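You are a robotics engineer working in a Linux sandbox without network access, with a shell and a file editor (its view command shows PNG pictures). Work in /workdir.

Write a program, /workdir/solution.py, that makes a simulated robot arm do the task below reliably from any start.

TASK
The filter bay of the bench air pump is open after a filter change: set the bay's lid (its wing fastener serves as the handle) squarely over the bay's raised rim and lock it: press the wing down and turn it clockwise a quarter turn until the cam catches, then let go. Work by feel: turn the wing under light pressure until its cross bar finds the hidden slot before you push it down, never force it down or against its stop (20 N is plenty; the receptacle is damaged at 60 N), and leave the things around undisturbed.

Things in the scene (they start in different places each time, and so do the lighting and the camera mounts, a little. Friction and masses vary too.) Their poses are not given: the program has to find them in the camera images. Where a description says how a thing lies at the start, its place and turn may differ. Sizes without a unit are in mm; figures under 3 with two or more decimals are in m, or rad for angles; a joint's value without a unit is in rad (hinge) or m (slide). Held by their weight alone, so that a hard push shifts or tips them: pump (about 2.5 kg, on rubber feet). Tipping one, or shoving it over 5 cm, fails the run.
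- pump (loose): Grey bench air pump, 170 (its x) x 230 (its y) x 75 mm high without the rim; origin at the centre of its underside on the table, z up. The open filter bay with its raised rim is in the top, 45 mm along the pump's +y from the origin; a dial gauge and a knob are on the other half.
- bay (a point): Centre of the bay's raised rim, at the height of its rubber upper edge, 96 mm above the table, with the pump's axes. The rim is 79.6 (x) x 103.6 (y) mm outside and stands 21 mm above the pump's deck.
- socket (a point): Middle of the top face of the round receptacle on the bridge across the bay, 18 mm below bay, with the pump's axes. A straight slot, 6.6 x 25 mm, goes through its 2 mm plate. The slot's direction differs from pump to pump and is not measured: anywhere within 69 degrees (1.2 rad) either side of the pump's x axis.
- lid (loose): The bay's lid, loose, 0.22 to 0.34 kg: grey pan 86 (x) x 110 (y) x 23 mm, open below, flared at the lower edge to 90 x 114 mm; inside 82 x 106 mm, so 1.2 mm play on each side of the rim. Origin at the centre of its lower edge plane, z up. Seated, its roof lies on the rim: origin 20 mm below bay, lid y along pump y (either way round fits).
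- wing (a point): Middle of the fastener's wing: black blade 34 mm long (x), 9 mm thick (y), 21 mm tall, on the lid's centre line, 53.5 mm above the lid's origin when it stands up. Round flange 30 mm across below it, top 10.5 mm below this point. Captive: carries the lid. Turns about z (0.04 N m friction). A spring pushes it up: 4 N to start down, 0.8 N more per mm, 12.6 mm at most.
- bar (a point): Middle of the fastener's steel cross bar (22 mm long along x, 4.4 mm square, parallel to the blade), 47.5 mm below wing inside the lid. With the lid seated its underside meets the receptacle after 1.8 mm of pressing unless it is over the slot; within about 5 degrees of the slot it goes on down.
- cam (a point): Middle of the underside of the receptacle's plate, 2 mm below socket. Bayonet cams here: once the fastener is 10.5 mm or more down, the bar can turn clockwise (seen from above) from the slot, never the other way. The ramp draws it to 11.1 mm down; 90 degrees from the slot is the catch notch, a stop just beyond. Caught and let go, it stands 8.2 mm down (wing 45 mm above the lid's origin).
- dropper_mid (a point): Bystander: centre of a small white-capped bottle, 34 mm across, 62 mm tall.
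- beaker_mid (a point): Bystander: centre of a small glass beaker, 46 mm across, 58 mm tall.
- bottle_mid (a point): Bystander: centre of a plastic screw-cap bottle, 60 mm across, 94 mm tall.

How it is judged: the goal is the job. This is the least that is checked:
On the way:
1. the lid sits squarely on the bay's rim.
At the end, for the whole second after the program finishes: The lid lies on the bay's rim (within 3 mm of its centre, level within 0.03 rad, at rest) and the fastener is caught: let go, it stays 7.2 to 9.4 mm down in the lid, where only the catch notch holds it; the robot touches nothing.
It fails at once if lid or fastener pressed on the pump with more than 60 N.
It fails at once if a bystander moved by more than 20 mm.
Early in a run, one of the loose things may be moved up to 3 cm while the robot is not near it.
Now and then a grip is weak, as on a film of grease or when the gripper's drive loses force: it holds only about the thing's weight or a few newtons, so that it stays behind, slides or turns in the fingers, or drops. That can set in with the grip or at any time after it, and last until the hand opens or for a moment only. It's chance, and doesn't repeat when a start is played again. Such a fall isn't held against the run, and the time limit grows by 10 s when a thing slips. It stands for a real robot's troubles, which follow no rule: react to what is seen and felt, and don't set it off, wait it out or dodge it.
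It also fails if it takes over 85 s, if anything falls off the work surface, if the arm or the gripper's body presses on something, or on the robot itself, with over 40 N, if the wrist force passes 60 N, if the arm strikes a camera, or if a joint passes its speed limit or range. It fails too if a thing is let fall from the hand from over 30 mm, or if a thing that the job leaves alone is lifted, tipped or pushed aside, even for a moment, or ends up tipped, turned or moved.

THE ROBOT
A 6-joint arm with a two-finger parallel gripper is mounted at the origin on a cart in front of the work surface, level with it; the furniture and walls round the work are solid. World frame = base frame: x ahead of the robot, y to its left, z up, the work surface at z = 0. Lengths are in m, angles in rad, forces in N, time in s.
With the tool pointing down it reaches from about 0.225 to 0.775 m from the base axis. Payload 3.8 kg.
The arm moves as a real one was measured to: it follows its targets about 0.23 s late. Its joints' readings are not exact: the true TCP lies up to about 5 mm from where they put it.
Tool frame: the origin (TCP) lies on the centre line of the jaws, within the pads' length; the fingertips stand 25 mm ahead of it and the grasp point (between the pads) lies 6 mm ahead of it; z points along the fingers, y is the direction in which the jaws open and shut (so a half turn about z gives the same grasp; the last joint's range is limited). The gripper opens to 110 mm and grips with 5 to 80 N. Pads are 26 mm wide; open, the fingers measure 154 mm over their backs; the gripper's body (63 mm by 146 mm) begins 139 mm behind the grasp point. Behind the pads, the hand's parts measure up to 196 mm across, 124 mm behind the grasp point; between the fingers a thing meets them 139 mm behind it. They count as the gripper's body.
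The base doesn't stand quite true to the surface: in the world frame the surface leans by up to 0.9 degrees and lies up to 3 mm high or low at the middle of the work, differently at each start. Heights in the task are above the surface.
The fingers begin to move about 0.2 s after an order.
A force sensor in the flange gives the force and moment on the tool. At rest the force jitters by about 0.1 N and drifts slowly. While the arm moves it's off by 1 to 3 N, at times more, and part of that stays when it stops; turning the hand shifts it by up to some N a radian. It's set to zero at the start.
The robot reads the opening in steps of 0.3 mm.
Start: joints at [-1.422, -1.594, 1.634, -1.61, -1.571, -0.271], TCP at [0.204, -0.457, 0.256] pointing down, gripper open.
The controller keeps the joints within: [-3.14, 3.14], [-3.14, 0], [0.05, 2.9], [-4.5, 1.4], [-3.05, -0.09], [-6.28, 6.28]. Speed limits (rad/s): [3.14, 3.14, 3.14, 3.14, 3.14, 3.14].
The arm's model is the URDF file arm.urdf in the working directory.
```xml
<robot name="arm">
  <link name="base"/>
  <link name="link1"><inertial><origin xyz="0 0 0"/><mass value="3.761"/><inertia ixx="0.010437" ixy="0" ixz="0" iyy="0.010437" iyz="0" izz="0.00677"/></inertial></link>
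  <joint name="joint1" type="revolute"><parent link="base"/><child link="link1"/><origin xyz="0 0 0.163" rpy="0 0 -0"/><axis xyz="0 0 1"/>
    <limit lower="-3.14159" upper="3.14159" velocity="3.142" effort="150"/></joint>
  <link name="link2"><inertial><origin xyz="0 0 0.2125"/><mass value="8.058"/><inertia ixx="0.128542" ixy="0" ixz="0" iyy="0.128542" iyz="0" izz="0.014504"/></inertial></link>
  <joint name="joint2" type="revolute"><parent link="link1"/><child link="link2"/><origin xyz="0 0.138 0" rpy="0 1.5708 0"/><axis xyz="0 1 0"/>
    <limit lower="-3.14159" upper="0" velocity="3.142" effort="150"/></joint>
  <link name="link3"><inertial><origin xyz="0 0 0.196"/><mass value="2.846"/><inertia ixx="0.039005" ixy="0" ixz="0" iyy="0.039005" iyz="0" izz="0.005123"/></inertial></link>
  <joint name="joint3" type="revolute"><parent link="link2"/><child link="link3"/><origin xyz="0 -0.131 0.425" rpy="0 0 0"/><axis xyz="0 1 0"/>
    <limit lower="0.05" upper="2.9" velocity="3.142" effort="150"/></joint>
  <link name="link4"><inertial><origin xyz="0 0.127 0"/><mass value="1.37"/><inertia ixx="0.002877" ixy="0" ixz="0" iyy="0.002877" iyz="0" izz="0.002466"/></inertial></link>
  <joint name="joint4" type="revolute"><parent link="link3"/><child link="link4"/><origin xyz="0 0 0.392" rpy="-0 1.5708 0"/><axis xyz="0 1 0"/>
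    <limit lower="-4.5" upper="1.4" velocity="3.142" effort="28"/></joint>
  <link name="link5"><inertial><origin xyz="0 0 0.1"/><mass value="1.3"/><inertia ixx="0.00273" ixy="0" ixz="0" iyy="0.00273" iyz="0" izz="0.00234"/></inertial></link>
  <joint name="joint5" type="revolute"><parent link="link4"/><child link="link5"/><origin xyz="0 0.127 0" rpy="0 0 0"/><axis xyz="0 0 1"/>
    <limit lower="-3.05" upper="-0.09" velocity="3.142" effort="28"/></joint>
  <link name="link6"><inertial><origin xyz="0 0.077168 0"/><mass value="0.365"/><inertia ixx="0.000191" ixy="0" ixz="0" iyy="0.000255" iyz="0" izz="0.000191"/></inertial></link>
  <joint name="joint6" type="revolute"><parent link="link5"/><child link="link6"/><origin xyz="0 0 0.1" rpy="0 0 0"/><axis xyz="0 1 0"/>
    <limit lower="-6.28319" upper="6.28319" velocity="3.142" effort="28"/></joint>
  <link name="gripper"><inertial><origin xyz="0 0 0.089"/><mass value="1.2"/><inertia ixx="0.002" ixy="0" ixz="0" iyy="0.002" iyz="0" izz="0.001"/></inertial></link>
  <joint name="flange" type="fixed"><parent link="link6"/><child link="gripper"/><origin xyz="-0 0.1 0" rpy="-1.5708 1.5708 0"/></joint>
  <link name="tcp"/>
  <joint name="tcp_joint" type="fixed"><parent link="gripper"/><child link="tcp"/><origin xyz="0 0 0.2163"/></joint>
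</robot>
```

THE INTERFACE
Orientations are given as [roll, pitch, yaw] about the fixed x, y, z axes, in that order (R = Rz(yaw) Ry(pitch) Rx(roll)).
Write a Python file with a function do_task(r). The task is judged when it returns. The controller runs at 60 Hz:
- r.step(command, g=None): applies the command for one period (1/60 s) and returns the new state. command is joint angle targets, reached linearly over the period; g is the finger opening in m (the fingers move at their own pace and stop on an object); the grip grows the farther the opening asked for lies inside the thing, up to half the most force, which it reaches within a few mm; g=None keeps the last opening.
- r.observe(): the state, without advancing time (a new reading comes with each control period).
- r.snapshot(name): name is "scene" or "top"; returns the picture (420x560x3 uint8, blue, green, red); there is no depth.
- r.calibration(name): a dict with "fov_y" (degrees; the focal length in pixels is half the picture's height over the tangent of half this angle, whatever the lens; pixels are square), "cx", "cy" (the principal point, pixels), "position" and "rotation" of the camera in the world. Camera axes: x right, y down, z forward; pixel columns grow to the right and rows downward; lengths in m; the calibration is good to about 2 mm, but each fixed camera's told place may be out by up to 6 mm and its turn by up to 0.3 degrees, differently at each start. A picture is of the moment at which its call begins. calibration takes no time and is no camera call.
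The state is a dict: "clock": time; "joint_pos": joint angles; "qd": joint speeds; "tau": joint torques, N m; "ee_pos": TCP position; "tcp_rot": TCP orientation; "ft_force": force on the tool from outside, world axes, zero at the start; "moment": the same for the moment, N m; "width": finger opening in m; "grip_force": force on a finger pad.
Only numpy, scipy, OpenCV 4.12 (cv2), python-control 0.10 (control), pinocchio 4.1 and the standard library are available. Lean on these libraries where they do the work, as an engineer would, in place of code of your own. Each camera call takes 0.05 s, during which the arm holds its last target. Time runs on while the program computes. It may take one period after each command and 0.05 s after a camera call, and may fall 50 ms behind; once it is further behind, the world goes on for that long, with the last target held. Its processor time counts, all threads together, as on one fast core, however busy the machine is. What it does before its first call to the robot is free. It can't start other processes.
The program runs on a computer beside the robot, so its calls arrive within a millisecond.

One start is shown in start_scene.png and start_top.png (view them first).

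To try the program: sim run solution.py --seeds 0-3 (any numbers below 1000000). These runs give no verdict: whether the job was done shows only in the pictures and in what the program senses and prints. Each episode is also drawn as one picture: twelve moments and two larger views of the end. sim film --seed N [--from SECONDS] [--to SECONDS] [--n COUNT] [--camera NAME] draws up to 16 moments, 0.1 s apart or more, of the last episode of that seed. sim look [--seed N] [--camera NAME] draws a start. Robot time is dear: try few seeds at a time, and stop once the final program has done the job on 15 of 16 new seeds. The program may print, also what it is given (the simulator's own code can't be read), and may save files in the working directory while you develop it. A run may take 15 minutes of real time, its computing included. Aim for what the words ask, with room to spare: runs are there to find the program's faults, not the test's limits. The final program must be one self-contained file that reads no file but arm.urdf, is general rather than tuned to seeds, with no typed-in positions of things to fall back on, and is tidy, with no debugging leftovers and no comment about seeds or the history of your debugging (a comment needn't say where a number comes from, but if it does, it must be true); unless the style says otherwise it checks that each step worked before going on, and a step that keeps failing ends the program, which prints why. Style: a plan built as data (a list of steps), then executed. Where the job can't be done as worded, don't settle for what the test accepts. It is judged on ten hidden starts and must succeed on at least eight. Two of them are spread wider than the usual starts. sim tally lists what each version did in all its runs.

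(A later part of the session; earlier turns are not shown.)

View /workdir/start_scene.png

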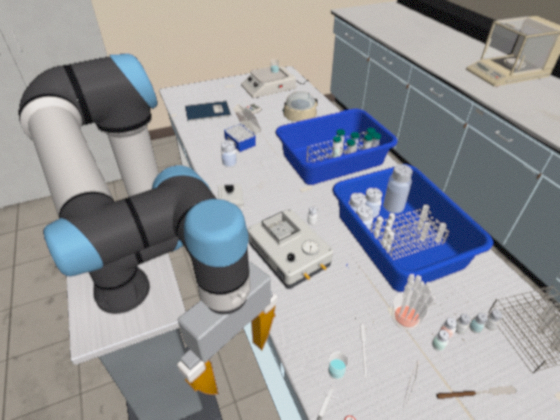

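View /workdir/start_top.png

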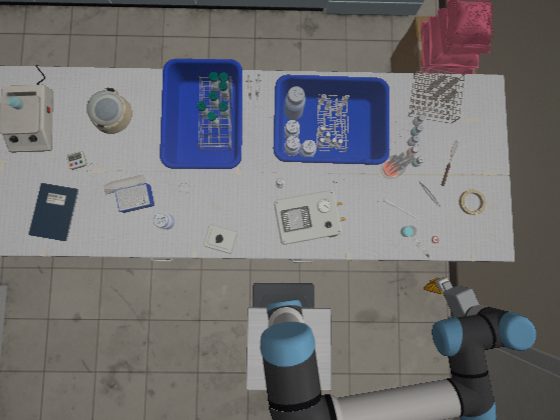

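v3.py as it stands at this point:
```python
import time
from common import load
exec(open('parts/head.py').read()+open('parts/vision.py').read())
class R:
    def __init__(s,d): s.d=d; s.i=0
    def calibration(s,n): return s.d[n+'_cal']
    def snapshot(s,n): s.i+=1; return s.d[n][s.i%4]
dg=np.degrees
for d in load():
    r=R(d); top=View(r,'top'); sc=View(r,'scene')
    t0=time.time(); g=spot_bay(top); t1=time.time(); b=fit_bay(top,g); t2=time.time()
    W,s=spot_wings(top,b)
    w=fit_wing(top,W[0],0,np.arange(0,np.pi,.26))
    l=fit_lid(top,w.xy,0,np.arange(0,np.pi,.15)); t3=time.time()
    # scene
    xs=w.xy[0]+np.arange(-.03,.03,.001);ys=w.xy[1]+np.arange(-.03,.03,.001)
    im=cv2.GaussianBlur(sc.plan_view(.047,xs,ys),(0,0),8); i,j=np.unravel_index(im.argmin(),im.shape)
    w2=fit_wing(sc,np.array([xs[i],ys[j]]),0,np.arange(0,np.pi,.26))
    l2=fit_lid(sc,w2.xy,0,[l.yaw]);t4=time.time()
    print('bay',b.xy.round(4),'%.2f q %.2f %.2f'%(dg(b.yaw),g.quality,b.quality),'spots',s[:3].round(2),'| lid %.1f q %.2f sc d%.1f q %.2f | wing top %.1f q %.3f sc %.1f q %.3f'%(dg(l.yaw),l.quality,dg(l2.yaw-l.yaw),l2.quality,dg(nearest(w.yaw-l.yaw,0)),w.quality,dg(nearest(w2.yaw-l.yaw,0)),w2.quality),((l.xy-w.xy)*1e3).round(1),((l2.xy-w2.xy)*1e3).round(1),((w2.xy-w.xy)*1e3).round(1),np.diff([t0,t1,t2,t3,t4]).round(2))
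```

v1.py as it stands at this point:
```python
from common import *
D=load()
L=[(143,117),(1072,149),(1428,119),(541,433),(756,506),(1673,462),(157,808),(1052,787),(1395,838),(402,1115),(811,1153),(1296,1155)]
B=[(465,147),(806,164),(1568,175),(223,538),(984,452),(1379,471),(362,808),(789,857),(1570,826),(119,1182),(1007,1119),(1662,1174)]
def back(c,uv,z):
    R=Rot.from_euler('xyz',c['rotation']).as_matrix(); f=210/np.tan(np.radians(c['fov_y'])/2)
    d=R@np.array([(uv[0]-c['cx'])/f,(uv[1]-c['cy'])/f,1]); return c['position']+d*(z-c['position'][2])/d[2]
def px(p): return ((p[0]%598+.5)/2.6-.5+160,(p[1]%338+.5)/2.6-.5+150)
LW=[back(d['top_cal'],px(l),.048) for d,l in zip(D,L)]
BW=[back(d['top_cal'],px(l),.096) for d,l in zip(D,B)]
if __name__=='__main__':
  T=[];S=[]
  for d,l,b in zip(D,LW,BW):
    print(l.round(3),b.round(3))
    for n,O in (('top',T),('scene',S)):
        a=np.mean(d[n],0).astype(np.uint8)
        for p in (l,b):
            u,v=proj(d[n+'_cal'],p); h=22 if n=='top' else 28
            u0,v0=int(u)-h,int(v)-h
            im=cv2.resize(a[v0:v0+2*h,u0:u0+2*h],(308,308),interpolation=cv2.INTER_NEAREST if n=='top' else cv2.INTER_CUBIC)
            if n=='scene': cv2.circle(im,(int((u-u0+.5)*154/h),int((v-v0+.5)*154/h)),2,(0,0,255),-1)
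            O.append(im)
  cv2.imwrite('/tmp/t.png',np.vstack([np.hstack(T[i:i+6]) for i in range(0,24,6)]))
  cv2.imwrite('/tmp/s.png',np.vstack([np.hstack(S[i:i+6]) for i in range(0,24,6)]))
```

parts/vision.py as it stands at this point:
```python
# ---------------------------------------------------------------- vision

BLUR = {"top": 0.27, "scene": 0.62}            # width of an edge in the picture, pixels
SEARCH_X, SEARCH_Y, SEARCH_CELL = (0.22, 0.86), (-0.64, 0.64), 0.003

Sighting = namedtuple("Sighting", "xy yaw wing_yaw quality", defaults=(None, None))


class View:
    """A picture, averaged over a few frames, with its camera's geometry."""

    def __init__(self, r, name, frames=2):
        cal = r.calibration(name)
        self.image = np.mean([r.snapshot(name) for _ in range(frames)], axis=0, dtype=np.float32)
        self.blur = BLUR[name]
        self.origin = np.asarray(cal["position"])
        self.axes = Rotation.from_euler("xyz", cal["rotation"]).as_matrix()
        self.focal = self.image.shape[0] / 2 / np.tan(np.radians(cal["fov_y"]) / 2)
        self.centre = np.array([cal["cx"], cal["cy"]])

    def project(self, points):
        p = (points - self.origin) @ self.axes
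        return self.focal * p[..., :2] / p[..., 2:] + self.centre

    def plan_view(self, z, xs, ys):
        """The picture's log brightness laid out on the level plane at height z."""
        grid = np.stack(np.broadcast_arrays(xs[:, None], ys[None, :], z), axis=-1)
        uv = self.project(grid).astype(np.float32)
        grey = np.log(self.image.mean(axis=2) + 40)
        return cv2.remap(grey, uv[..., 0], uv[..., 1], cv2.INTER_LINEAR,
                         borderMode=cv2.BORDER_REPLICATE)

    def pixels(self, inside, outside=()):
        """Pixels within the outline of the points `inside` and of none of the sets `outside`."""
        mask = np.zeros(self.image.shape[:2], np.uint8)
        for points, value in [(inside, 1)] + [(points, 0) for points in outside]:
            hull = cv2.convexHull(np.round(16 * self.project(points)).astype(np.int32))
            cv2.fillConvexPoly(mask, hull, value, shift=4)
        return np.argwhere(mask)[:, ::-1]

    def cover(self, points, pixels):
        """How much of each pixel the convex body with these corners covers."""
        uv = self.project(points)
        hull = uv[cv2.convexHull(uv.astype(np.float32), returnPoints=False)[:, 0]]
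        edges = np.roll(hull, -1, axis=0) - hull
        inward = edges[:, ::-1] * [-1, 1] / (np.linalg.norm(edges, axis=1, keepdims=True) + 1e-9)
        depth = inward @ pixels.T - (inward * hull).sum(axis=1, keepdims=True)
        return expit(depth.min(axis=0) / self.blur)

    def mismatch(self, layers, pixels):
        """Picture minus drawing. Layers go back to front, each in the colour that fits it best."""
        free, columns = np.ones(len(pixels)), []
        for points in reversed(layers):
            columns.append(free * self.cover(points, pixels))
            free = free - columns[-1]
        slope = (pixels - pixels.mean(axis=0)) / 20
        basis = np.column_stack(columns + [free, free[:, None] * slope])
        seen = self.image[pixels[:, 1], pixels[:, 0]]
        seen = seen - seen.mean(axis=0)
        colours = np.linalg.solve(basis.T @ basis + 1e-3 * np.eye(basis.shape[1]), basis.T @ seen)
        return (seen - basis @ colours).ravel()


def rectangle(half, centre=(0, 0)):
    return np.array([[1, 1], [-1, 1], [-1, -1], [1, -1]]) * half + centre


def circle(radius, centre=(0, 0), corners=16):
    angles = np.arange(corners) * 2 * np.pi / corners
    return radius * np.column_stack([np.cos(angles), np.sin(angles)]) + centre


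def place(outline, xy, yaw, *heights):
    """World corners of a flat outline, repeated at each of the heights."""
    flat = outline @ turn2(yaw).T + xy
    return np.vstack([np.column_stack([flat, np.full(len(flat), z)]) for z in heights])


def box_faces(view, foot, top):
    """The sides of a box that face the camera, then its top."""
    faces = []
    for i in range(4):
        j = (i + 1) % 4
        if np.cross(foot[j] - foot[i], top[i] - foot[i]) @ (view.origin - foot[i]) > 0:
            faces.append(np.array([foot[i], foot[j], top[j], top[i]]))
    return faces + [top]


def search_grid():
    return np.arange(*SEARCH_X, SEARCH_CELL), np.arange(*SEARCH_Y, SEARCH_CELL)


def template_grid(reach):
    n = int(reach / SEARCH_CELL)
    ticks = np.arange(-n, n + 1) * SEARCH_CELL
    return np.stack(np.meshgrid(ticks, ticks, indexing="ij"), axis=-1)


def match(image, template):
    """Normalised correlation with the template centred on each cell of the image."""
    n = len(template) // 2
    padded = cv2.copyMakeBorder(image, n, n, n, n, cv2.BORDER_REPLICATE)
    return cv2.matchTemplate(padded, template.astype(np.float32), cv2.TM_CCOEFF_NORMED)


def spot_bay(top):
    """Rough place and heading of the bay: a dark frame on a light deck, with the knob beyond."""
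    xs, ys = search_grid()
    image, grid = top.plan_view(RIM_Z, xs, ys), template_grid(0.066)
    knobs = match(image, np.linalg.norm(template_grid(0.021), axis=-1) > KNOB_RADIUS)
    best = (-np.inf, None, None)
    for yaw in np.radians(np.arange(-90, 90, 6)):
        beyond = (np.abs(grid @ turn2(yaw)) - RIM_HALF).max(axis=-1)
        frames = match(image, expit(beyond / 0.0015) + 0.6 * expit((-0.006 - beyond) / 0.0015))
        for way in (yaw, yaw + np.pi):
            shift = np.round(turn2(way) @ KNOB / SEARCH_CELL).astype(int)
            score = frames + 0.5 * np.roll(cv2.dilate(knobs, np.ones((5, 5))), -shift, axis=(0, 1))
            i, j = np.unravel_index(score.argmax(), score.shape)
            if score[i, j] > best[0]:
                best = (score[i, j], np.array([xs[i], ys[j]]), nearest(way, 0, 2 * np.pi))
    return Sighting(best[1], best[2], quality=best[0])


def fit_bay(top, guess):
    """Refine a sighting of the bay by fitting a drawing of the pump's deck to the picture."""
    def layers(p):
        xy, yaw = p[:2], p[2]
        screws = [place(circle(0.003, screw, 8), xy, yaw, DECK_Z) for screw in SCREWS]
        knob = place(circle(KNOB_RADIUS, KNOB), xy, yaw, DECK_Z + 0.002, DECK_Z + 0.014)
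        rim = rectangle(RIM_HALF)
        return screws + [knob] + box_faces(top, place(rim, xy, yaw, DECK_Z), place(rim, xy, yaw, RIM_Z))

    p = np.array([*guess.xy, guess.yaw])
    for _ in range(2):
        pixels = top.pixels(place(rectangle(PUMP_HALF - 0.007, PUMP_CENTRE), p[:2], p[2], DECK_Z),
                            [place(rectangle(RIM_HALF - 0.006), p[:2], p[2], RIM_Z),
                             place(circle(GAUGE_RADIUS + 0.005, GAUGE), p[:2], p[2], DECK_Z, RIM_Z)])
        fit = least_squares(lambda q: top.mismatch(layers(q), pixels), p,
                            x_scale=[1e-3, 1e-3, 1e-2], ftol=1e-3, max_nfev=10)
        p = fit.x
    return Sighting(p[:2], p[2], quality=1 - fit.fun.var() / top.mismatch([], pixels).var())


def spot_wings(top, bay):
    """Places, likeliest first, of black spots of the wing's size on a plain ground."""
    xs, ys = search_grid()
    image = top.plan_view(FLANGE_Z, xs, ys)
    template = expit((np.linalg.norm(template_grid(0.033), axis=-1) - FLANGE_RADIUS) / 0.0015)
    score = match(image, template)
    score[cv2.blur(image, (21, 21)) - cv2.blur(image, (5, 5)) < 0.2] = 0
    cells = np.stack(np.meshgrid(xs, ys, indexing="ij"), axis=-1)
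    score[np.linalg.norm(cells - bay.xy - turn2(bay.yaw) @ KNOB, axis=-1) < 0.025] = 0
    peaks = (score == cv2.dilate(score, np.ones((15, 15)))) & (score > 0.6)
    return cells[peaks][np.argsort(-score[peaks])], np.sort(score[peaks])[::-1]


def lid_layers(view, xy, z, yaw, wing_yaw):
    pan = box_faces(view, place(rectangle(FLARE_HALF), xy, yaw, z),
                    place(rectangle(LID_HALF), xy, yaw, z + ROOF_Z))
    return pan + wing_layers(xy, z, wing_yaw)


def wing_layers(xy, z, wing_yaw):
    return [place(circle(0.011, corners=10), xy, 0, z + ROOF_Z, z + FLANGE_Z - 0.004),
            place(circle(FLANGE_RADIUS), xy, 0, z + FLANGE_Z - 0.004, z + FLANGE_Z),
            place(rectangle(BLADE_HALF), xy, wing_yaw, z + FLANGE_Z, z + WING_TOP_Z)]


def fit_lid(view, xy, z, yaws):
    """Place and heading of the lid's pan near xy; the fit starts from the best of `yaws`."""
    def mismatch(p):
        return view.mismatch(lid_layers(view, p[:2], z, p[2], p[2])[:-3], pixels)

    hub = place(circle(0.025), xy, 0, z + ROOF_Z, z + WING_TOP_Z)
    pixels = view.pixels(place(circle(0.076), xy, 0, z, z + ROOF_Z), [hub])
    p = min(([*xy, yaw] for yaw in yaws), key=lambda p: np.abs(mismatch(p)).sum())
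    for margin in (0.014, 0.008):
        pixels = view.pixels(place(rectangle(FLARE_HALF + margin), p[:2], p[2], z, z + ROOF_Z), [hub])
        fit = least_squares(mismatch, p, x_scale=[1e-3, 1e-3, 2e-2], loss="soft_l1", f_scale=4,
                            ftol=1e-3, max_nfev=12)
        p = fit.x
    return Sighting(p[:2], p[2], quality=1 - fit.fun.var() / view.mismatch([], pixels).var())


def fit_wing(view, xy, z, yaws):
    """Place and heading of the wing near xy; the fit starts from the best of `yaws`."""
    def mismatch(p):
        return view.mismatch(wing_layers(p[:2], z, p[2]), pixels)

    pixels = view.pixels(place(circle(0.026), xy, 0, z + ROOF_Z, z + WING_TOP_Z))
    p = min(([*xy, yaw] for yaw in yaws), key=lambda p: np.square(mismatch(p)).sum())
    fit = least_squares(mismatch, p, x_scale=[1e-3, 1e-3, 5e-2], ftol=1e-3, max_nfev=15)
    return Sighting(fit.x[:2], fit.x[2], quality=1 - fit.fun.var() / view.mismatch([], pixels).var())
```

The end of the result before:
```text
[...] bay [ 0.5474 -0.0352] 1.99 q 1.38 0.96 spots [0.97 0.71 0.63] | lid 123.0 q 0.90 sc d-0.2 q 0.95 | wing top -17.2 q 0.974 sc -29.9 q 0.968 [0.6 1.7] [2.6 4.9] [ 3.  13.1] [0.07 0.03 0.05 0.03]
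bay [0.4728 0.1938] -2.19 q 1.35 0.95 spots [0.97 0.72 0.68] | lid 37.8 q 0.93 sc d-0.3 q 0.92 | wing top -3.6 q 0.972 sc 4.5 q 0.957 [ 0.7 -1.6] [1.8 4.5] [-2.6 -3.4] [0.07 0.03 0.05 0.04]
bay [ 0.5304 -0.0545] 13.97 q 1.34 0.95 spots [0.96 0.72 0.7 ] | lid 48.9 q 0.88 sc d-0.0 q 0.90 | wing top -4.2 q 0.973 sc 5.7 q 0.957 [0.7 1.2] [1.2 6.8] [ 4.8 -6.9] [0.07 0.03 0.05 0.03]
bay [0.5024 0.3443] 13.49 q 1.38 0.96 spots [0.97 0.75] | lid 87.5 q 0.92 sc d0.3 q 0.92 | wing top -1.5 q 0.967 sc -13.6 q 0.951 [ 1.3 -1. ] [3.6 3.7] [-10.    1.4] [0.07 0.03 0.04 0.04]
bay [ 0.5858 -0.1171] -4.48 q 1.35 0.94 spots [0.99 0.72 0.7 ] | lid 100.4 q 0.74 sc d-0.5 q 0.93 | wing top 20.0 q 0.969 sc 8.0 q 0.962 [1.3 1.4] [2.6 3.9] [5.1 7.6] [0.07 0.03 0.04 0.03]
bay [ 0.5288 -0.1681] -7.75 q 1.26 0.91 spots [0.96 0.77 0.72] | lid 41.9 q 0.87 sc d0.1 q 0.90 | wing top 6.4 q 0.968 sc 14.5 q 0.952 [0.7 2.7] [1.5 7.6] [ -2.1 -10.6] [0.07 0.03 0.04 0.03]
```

```bash
cd /workdir; cat > v4.py <<'E'
exec(open('v3.py').read().split('for d in load')[0])
items=[]
for d in load():
    r=R(d); top=View(r,'top',4); sc=View(r,'scene',4)
    b=fit_bay(top,spot_bay(top)); W,s=spot_wings(top,b)
    w=fit_wing(top,W[0],0,np.arange(0,np.pi,.26))
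    l=fit_lid(top,w.xy,0,np.arange(0,np.pi,.15))
    xs=w.xy[0]+np.arange(-.03,.03,.001);ys=w.xy[1]+np.arange(-.03,.03,.001)
    im=cv2.GaussianBlur(sc.plan_view(.047,xs,ys),(0,0),8); i,j=np.unravel_index(im.argmin(),im.shape)
    w2=fit_wing(sc,np.array([xs[i],ys[j]]),0,np.arange(0,np.pi,.26))
    l2=fit_lid(sc,w2.xy,0,[l.yaw])
    items.append([(top,l,w),(sc,l2,w2)])
import pickle
rows=[]
for k in (0,1):
  ims=[]
  for it in items:
    v,l,w=it[k]
    u=v.project(np.array([*l.xy,.043])); u0,v0=np.round(u).astype(int)-12
    im=cv2.resize(v.image[v0:v0+24,u0:u0+24],None,fx=12,fy=12,interpolation=cv2.INTER_NEAREST).astype(np.uint8)
    for P in wing_layers(l.xy,0,w.yaw):
        h=cv2.convexHull(((v.project(P)-[u0,v0]+.5)*12).astype(np.int32)); cv2.polylines(im,[h],True,(0,0,255))
    ims.append(im)
  rows+= [np.hstack(ims[:6]),np.hstack(ims[6:])]
cv2.imwrite('/tmp/t.png',np.vstack(rows))
E
OMP_NUM_THREADS=1 python3 v4.py
```

View /tmp/t.png

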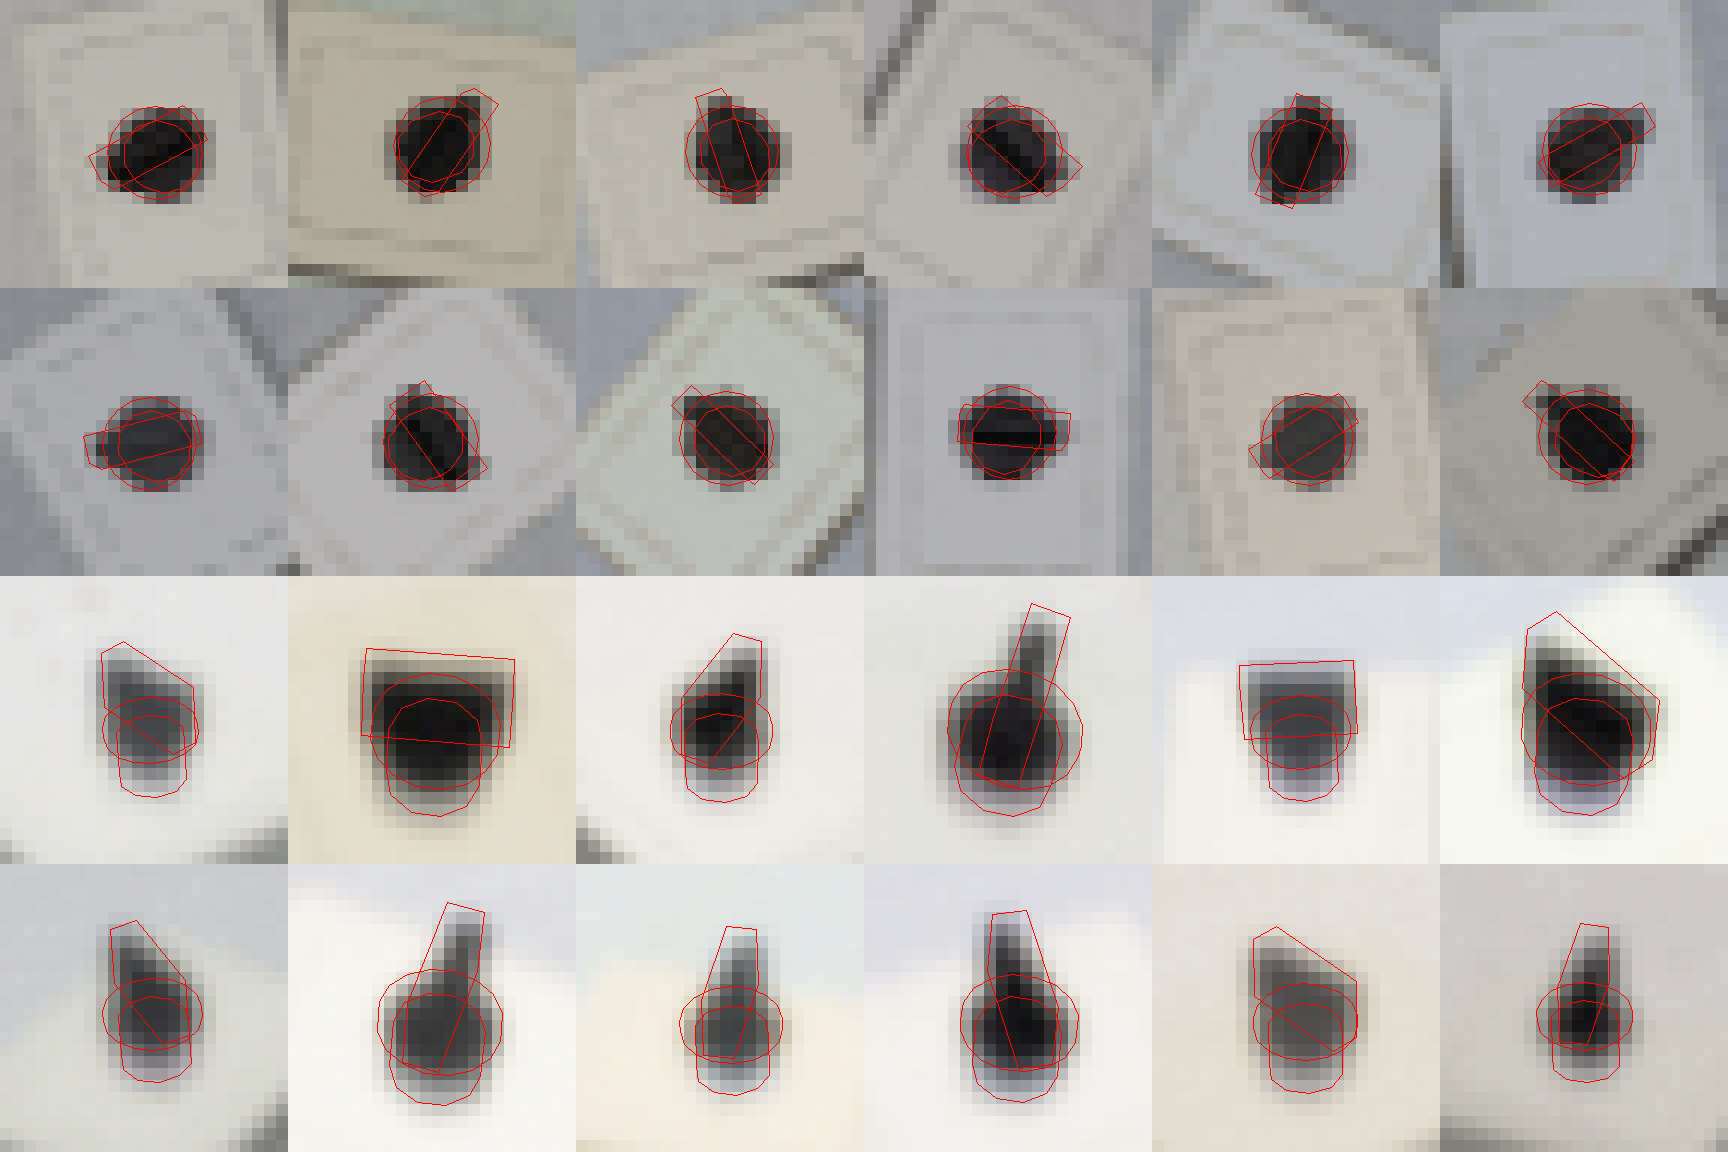

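```bash
cd /workdir; cat > v5.py <<'E'
exec(open('v4.py').read().split('import pickle')[0])
def res(v,p,G,k):
    gam,sig,fr,ft,hr,bl,bt,top=G[0],G[1+k],*G[3:9]
    xy=p[:2]*1e-3
    u=v.u0; px=np.stack(np.meshgrid(np.arange(u[0]-13,u[0]+14),np.arange(u[1]-13,u[1]+14)),-1).reshape(-1,2)
    v.blur=.22
    hub=v.cover(place(circle(hr*1e-3),xy,0,ROOF_Z,FLANGE_Z-ft*1e-3),px)
    fl=v.cover(place(circle(fr*1e-3),xy,0,FLANGE_Z-ft*1e-3,FLANGE_Z),px)
    b=v.cover(place(rectangle([bl*1e-3,bt*1e-3]),xy,p[2],FLANGE_Z,top*1e-3),px)
    blk=np.maximum(fl,b)
    cols=[cv2.GaussianBlur(c.reshape(27,27),(9,9),sig).ravel() for c in (blk,hub*(1-blk))]
    A=np.c_[cols[0],cols[1] if k else cols[1]*0,np.ones(len(px)),px-u][v.m]
    y=((v.image[px[:,1],px[:,0]].mean(1)/255)**gam)[v.m]
    c=np.linalg.lstsq(A,y,rcond=None)[0]
    return (y-A@c)/abs(c[0])
P=[]
for it in items:
    for k,(v,l,w) in enumerate(it):
        v.u0=u=np.round(v.project(np.array([*l.xy,.043]))).astype(int)
        px=np.stack(np.meshgrid(np.arange(u[0]-13,u[0]+14),np.arange(u[1]-13,u[1]+14)),-1).reshape(-1,2)
        v.m=v.cover(place(circle(.027),l.xy,0,ROOF_Z,WING_TOP_Z),px)>.5
        P+= [*(l.xy*1e3),w.yaw]
G0=np.array([2.2,.3,1.0,15,4,11,17,4.5,64])
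def allres(x):
    G=x[:9];p=x[9:].reshape(12,2,3)
    return np.concatenate([res(it[k][0],p[i,k],G,k) for i,it in enumerate(items) for k in (0,1)])
f=least_squares(allres,np.r_[G0,P],x_scale='jac',max_nfev=25)
print(f.x[:9].round(2),f.fun.std())
p=f.x[9:].reshape(12,2,3)
for it,q in zip(items,p):
    print([round(dg(nearest(q[k,2]-it[0][1].yaw,0)),1) for k in (0,1)],[(q[k,:2]-it[k][1].xy*1e3).round(1) for k in (0,1)])
E
OMP_NUM_THREADS=1 python3 v5.py
```

```text
[ 1.4   0.51  0.99 14.69  2.77 10.65 16.16  3.83 62.74] 0.04096798602750818
[np.float64(20.7), np.float64(15.7)] [array([-0.9, -1.7]), array([-1.2, -2.4])]
[np.float64(-21.6), np.float64(-19.7)] [array([-0.9,  1.6]), array([-1.7, -2. ])]
[np.float64(4.9), np.float64(14.7)] [array([-1.3, -1.7]), array([-1.7, -2.6])]
[np.float64(-14.8), np.float64(-17.4)] [array([-0.9,  1.8]), array([-3.4, -1.9])]
[np.float64(1.6), np.float64(4.0)] [array([-0.4, -1. ]), array([-0. , -1.5])]
[np.float64(22.3), np.float64(15.6)] [array([-1.7,  1. ]), array([-2.2, -2.9])]
[np.float64(-18.5), np.float64(-21.9)] [array([-0.4, -1.8]), array([-0.9, -2.8])]
[np.float64(-1.0), np.float64(1.6)] [array([-0.6,  1.6]), array([-1.6, -3.5])]
[np.float64(-2.6), np.float64(0.6)] [array([-0.6, -1.1]), array([-0.9, -4.4])]
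[np.float64(-4.3), np.float64(-7.0)] [array([-1.3,  0.9]), array([-1.8, -2.6])]
[np.float64(21.2), np.float64(17.9)] [array([-0.8, -1.2]), array([-1.3, -2.6])]
[np.float64(5.7), np.float64(7.2)] [array([-0.4, -2. ]), array([-1.4, -5.4])]
```

```bash
cd /workdir; cat > v6.py <<'E'
exec(open('v4.py').read().split('import pickle')[0])
def res(v,p,G,k,full=False):
    gam,sig,fr,ft,hr,bl,bt,top,hz=G
    xy=p[:2]*1e-3
    u=v.u0; px=np.stack(np.meshgrid(np.arange(u[0]-13,u[0]+14),np.arange(u[1]-13,u[1]+14)),-1).reshape(-1,2)
    v.blur=.2
    hub=v.cover(place(circle(hr*1e-3),xy,0,hz*1e-3,FLANGE_Z-ft*1e-3),px)
    fl=v.cover(place(circle(fr*1e-3),xy,0,FLANGE_Z-ft*1e-3,FLANGE_Z),px)
    b=v.cover(place(rectangle([bl*1e-3,bt*1e-3]),xy,p[2],FLANGE_Z,top*1e-3),px)
    blk=np.maximum(fl,b)
    cols=[cv2.GaussianBlur(c.reshape(27,27),(9,9),sig).ravel() for c in (blk,hub*(1-blk))]
    A=np.c_[cols[0],cols[1],np.ones(len(px)),px-u][v.m]
    y=((v.image[px[:,1],px[:,0]].mean(1)/255)**gam)[v.m]
    c=np.linalg.lstsq(A,y,rcond=None)[0]
    e=(y-A@c)/y.std()*.3
    if full:
        o=np.zeros(27*27);o[v.m]=e;return o.reshape(27,27)
    return e
rows=[]
for k in (0,1):
  P=[]
  for it in items:
        v,l,w=it[k]
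        v.u0=u=np.round(v.project(np.array([*l.xy,.043]))).astype(int)
        px=np.stack(np.meshgrid(np.arange(u[0]-13,u[0]+14),np.arange(u[1]-13,u[1]+14)),-1).reshape(-1,2)
        v.m=v.cover(place(circle(.027),l.xy,0,ROOF_Z,WING_TOP_Z),px)>.5
        P+= [*(l.xy*1e3),it[0][2].yaw]
  G0=np.array([2.2,[.4,1.][k],15,4,11,17,4.5,64,23])
  def allres(x):
    G=x[:9];p=x[9:].reshape(12,3)
    return np.concatenate([res(it[k][0],p[i],G,k) for i,it in enumerate(items)]+[(G-G0)*.02])
  f=least_squares(allres,np.r_[G0,P],x_scale='jac',max_nfev=40)
  print(f.x[:9].round(2),f.fun.std())
  p=f.x[9:].reshape(12,3)
  print(np.round([dg(nearest(q[2]-it[0][1].yaw,0)) for it,q in zip(items,p)],1))
  ims=[cv2.resize(np.clip(128+800*res(it[k][0],q,f.x[:9],k,True),0,255).astype(np.uint8),None,fx=9,fy=9,interpolation=0) for it,q in zip(items,p)]
  rows+= [np.hstack(ims[:6]),np.hstack(ims[6:])]
cv2.imwrite('/tmp/t.png',np.vstack(rows))
E
OMP_NUM_THREADS=1 python3 v6.py
```

View /tmp/t.png

```text
[ 1.53  0.49 14.98  5.32 10.35 16.56  4.35 61.74 20.37] 0.03329590818828952
[ 16.  -24.1   5.4 -15.1   1.8  21.1 -16.3  -1.5  -3.6  -4.8  21.1   6.2]
[ 1.09  0.98 12.88  4.77 11.71 15.45  2.96 62.07 24.62] 0.022290631515751162
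[ 19.9 -22.2  12.2 -18.3   1.1  19.6 -18.7  -1.   -1.9  -5.7  21.6   5.3]
```

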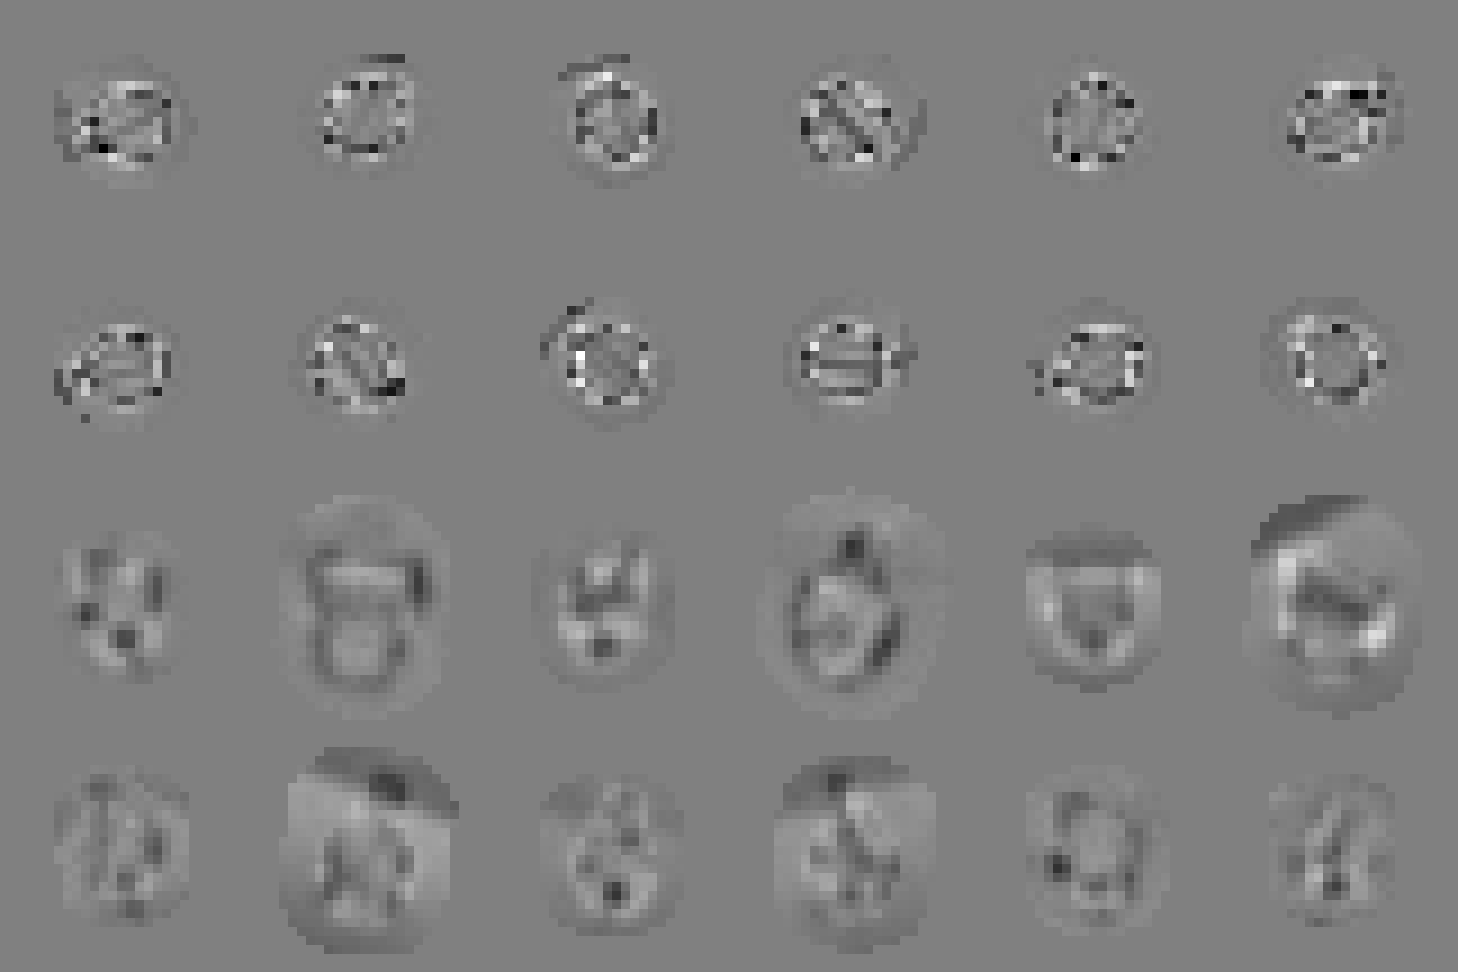

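```bash
cd /workdir; python3 - <<'E'
s=open('parts/vision.py').read()
a=s.index('    def pixels(self'); b=s.index('def rectangle')
s=s[:a]+'''
class Patch:
    """The pixels within the outline of the points `inside` and of none of the sets `outside`."""

    def __init__(self, view, inside, outside=()):
        mask = np.zeros(view.image.shape[:2], np.uint8)
        for points, value in [(inside, 1)] + [(points, 0) for points in outside]:
            hull = cv2.convexHull(np.round(16 * view.project(points)).astype(np.int32))
            cv2.fillConvexPoly(mask, hull, value, shift=4)
        if mask.sum() < 30:
            raise StepFailed("the thing is out of the camera's sight")
        u, v, w, h = cv2.boundingRect(cv2.dilate(mask, np.ones((5, 5))))
        self.view, self.mask = view, mask[v:v + h, u:u + w] > 0
        self.pixels = np.array(np.meshgrid(np.arange(u, u + w), np.arange(v, v + h))).reshape(2, -1)
        seen = view.image[v:v + h, u:u + w][self.mask]
        self.seen = seen - seen.mean(axis=0)
        used = self.pixels.T[self.mask.ravel()]
        self.slope = (used - used.mean(axis=0)) / 20

    def cover(self, points):
        """How much of each pixel the convex body with these corners covers."""
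        uv = self.view.project(points)
        hull = uv[cv2.convexHull(uv.astype(np.float32), returnPoints=False)[:, 0]]
        edges = np.roll(hull, -1, axis=0) - hull
        inward = edges[:, ::-1] * [-1, 1] / (np.linalg.norm(edges, axis=1, keepdims=True) + 1e-9)
        depth = inward @ self.pixels - (inward * hull).sum(axis=1, keepdims=True)
        return expit(depth.min(axis=0) / 0.2).reshape(self.mask.shape)

    def mismatch(self, layers):
        """Picture minus drawing. Layers (lists of bodies) go back to front, each in its best colour."""
        free, shares = np.ones(self.mask.shape), []
        for bodies in reversed(layers):
            shares.append(free * np.max([self.cover(body) for body in bodies], axis=0))
            free = free - shares[-1]
        shares = [cv2.GaussianBlur(s, (7, 7), self.view.blur)[self.mask] for s in shares + [free]]
        basis = np.column_stack(shares + [shares[-1][:, None] * self.slope])
        colours = np.linalg.solve(basis.T @ basis + 1e-3 * np.eye(basis.shape[1]), basis.T @ self.seen)
        return (self.seen - basis @ colours).ravel()

    def fit(self, draw, starts, **options):
        """Fit draw(x, y, yaw, ...) from the best start; also give the share of the variance explained."""
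        def mismatch(p):
            return self.mismatch(draw(p))

        start = min(starts, key=lambda p: np.abs(mismatch(p)).sum())
        scale = np.where(np.arange(len(start)) == 2, 2e-2, 1e-3)
        fit = least_squares(lambda step: mismatch(start + step * scale), np.zeros(len(start)),
                            ftol=1e-3, max_nfev=15, **options)
        return start + fit.x * scale, 1 - fit.fun.var() / self.mismatch([]).var()


'''+s[b:]
s=s.replace('BLUR = {"top": 0.27, "scene": 0.62}            # width of an edge in the picture, pixels','BLUR = {"top": 0.45, "scene": 1.0}             # of the pictures, in pixels')
s=s.replace('''            faces.append(np.array([foot[i], foot[j], top[j], top[i]]))
    return faces + [top]''','''            faces.append([np.array([foot[i], foot[j], top[j], top[i]])])
    return faces + [[top]]''').replace('"""The sides of a box that face the camera, then its top."""','"""As layers: the sides of a box that face the camera, then its top."""')
a=s.index('    def layers(p):'); b=s.index('def spot_wings')
s=s[:a]+'''    def draw(p):
        xy, yaw, rim = p[:2], p[2], rectangle(RIM_HALF)
        screws = [place(circle(0.003, screw, 6), xy, yaw, DECK_Z) for screw in SCREWS]
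        knob = [place(circle(KNOB_RADIUS, KNOB, 12), xy, yaw, DECK_Z + 0.002, DECK_Z + 0.014)]
        return [screws, knob] + box_faces(top, place(rim, xy, yaw, DECK_Z), place(rim, xy, yaw, RIM_Z))

    p = np.array([*guess.xy, guess.yaw])
    for _ in range(2):
        deck = Patch(top, place(rectangle(PUMP_HALF - 0.007, PUMP_CENTRE), p[:2], p[2], DECK_Z),
                     [place(rectangle(RIM_HALF - 0.006), p[:2], p[2], RIM_Z),
                      place(circle(GAUGE_RADIUS + 0.005, GAUGE), p[:2], p[2], DECK_Z, RIM_Z)])
        p, quality = deck.fit(draw, [p])
    return Sighting(p[:2], p[2], quality)


'''+s[b:]
s=s[:s.index('def lid_layers')]+'''def fit_lid(view, xy, z, yaws, hidden=()):
    """Place and heading of the lid's pan near xy, its lower edge at height z."""
    def draw(p):
        return box_faces(view, place(rectangle(FLARE_HALF), p[:2], p[2], z),
                         place(rectangle(LID_HALF), p[:2], p[2], z + ROOF_Z))

    hidden = [place(circle(0.025), xy, 0, z + ROOF_Z, z + WING_TOP_Z), *hidden]
    outline, starts = circle(0.076), [np.array([*xy, yaw]) for yaw in yaws]
    for _ in range(2):
        patch = Patch(view, place(outline, starts[0][:2], starts[0][2], z, z + ROOF_Z), hidden)
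        p, quality = patch.fit(draw, starts, loss="soft_l1", f_scale=4)
        outline, starts = rectangle(FLARE_HALF + 0.008), [p]
    return Sighting(p[:2], p[2], quality)


def fit_wing(view, xy, z, yaws):
    """Place and heading of the wing near xy. Glare thins dark shapes, so their size is fitted too."""
    def draw(p):
        xy, yaw, thin = p[:2], p[2], p[3]
        collar = place(circle(0.011), xy, 0, z + ROOF_Z, z + FLANGE_Z - 0.005)
        flange = place(circle(FLANGE_RADIUS - thin), xy, 0, z + FLANGE_Z - 0.005, z + FLANGE_Z)
        blade = place(rectangle(BLADE_HALF - 0.8 * thin), xy, yaw, z + FLANGE_Z, z + WING_TOP_Z - 0.002)
        return [[collar], [flange, blade]]

    starts = [np.array([*xy, yaw, 0.001]) for yaw in yaws]
    for _ in range(2):
        patch = Patch(view, place(circle(0.026), starts[0][:2], 0, z + ROOF_Z, z + WING_TOP_Z))
        p, quality = patch.fit(draw, starts)
        starts = [np.array([*p[:2], yaw, p[3]]) for yaw in (p[2], *yaws)]
    return Sighting(p[:2], p[2], quality)


def darkest_near(view, xy, z):
    ticks = np.arange(-0.03, 0.03, 0.001)
    image = cv2.GaussianBlur(view.plan_view(z, xy[0] + ticks, xy[1] + ticks), (0, 0), 8)
    return xy + ticks[list(np.unravel_index(image.argmin(), image.shape))]


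'''
s=s.replace('"xy yaw wing_yaw quality", defaults=(None, None))','"xy yaw quality")')
open('parts/vision.py','w').write(s)
s=open('v3.py').read()
s=s.replace("w2=fit_wing(sc,np.array([xs[i],ys[j]])","w2=fit_wing(sc,darkest_near(sc,w.xy,.047)")
open('v3.py','w').write(s)
E
OMP_NUM_THREADS=1 python3 v3.py
cat > parts/arm0.py <<'E'
import pickle,time
DT=1/60
class Arm:
    def __init__(s,r):
        s.r=r; s.model=pin.buildModelFromUrdf('arm.urdf'); s.data=s.model.createData(); s.f=s.model.getFrameId('tcp')
        s.s=r.observe(); s.q=s.s['joint_pos'].copy(); s.pose=s.meas(); s.g=0.11; s.log=[]; s.tag=''
    def meas(s): return np.r_[s.s['ee_pos']-0.025*UP, s.s['tcp_rot'][2]]
    def send(s,pose):
        s.pose=np.array(pose,float)
        T=pin.SE3(pin.rpy.rpyToMatrix(np.pi,0,pose[3]),s.pose[:3]+.025*UP)
        for _ in range(3):
            J=pin.computeFrameJacobian(s.model,s.data,s.q,s.f); pin.framesForwardKinematics(s.model,s.data,s.q)
            s.q=s.q+np.linalg.solve(J,pin.log6(s.data.oMf[s.f].actInv(T)).vector)
        s.s=s.r.step(s.q,s.g); s.log.append(dict(s.s,cmd=s.pose,g=s.g,tag=s.tag))
    def move(s,goal,T):
        a=s.pose.copy(); n=int(T/DT)
        for i in range(1,n+1):
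            t=i/n; s.send(a+(np.array(goal)-a)*(10*t**3-15*t**4+6*t**5))
    def wait(s,T):
        for i in range(int(T/DT)): s.send(s.pose)
    def touch(s,d,v,F,dist):
        s.wait(.5); f0=np.mean([l['ft_force'] for l in s.log[-8:]],0); d=np.r_[d,0]
        for i in range(int(dist/v/DT)):
            s.send(s.pose+d*v*DT)
            if -(s.s['ft_force']-f0)@d[:3]>F: break
        p=s.meas(); p[3]=s.pose[3]; s.send(p); s.wait(.7); return p
def do_task(r):
    top=View(r,'top'); b=fit_bay(top,spot_bay(top)); a=Arm(r); a.g=0.002
    a.tag='view'; a.move([.28,-.15,.25,1.5],1.5); a.move([.2,.2,.25,1.5],1.5); a.wait(.5)
    pics={n:r.snapshot(n) for n in ('top','scene')}
    y=b.yaw; a.tag='go'
    a.move([*b.xy,.14,y],2); a.move([*b.xy,.095,y],.8); a.wait(.5)
    a.tag='step'; a.send(a.pose+[0,0,.001,0]); a.wait(.8)
    a.tag='z'; p=a.touch(-UP,.005,3,.035); a.move(p+[0,0,.006,0],.3); c=a.pose.copy()
    pics['in']=r.snapshot('scene')
    for k,d0 in enumerate((.012,.025,.012,.025)):
        d=heading(y+k*np.pi/2); a.tag='m%d'%k
        a.move(c+np.r_[d*d0*.5,0],.6); a.tag='t%d'%k
        p=a.touch(d,.006,3,.04); print(k,(p-c)[:3]@d); a.tag='b'; a.move(c,.6)
    a.tag='fing'; a.g=.03; a.wait(1); a.g=.002; a.wait(1)
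    a.move(c+[0,0,.1,0],1); a.g=.1; a.wait(1.5);a.tag='yaw'; a.move(a.pose+[0,0,0,1.5],2); a.wait(.7);a.move(a.pose+[0,0,0,-1.5],2); a.wait(.7)
    pickle.dump((a.log,pics),open('data/e1.pkl','wb'))
E
cat parts/head.py parts/vision.py parts/arm0.py > e1.py; sim run e1.py --seeds 2; python3 -c "import matplotlib; print(matplotlib.__version__)"
```

```text
bay [ 0.5449 -0.1595] -8.22 q 1.31 0.95 spots [0.97 0.74 0.64] | lid 101.6 q 0.87 sc d-0.4 q 0.96 | wing top 21.9 q 0.984 sc 17.7 q 0.995 [0.7 1.2] [-0. -0.] [ 0.3 13.3] [0.07 0.04 0.06 0.04]
bay [0.4917 0.1916] 18.47 q 1.35 0.94 spots [0.96 0.77 0.76] | lid 170.6 q 0.87 sc d-0.2 q 0.93 | wing top -21.5 q 0.987 sc -22.1 q 0.996 [ 0.7 -1. ] [0.9 1.1] [ 6.8 -7.2] [0.07 0.04 0.05 0.05]
bay [ 0.4862 -0.0383] -6.27 q 1.33 0.94 spots [0.97 0.79 0.76] | lid 13.9 q 0.86 sc d0.0 q 0.69 | wing top 1.5 q 0.983 sc 8.2 q 0.996 [0.7 1.3] [ 0.1 -0.1] [-7.   6.4] [0.07 0.04 0.06 0.04]
bay [0.4497 0.1755] 8.12 q 1.34 0.93 spots [0.97 0.72 0.72] | lid 60.8 q 0.88 sc d0.1 q 0.93 | wing top -15.8 q 0.983 sc -17.7 q 0.997 [ 0.7 -1.2] [2.2 0.9] [-2.6  2.8] [0.07 0.04 0.05 0.05]
bay [ 0.5947 -0.0667] -6.60 q 1.37 0.95 spots [0.97 0.71 0.63] | lid 155.4 q 0.91 sc d0.6 q 0.94 | wing top 4.2 q 0.987 sc 0.2 q 0.994 [0.3 0.8] [-0.   0.4] [-1.3 -0.7] [0.07 0.04 0.05 0.04]
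bay [0.5578 0.2303] -0.52 q 1.38 0.96 spots [0.95 0.74 0.65] | lid 96.0 q 0.92 sc d0.2 q 0.92 | wing top 21.5 q 0.982 sc 21.8 q 0.994 [ 1.3 -0.5] [1.2 1.3] [-2.7 -4.6] [0.07 0.03 0.05 0.05]
bay [ 0.5474 -0.0353] 1.92 q 1.38 0.97 spots [0.97 0.71 0.63] | lid 122.9 q 0.91 sc d-0.1 q 0.97 | wing top -16.3 q 0.986 sc -19.5 q 0.997 [0.2 1. ] [-0.   0.2] [ 4.9 15.8] [0.07 0.04 0.05 0.04]
bay [0.4727 0.1938] -2.22 q 1.35 0.95 spots [0.97 0.72 0.68] | lid 37.8 q 0.94 sc d-0.2 q 0.92 | wing top -1.9 q 0.988 sc -1.1 q 0.989 [ 0.4 -1. ] [0.6 1.3] [-1.8 -0.8] [0.06 0.04 0.06 0.05]
bay [ 0.5304 -0.0544] 14.00 q 1.34 0.95 spots [0.96 0.72 0.7 ] | lid 48.9 q 0.89 sc d0.2 q 0.91 | wing top -3.5 q 0.986 sc -2.6 q 0.994 [0.4 0.8] [0.2 1.4] [ 5.6 -3. ] [0.06 0.04 0.05 0.04]
bay [0.5024 0.3443] 13.51 q 1.38 0.96 spots [0.97 0.75] | lid 87.5 q 0.92 sc d0.3 q 0.93 | wing top -0.5 q 0.981 sc -4.8 q 0.993 [ 1.1 -0.8] [0.3 0.5] [-7.5  3.9] [0.07 0.04 0.05 0.05]
bay [ 0.5858 -0.1171] -4.47 q 1.35 0.95 spots [0.99 0.72 0.7 ] | lid 100.4 q 0.73 sc d-0.6 q 0.95 | wing top 21.6 q 0.985 sc 17.9 q 0.998 [0.6 0.8] [0.5 0.7] [6.1 9.2] [0.07 0.03 0.05 0.04]
bay [ 0.5289 -0.1681] -7.77 q 1.26 0.92 spots [0.96 0.77 0.72] | lid 41.9 q 0.89 sc d0.3 q 0.95 | wing top 6.1 q 0.987 sc 4.6 q 0.996 [0.5 1.8] [0.4 2.1] [-1.5 -7.2] [0.06 0.04 0.06 0.05]
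seed 2: ran (48.51 s, 0.14 s of it while the program computed)
  peaks (forces smoothed over 0.04 s; joint_speed as a share of its limit): {'wrist_N': 6.93, 'joint_speed': 0.54}
  printed:
    0 0.02666783808503583
    1 0.05114308477365713
    2 0.019531310273676522
    3 0.013712958613699902
seed 2 drawn, picture: /workdir/pics/film_13_2.png
1 run
3.11.2
```

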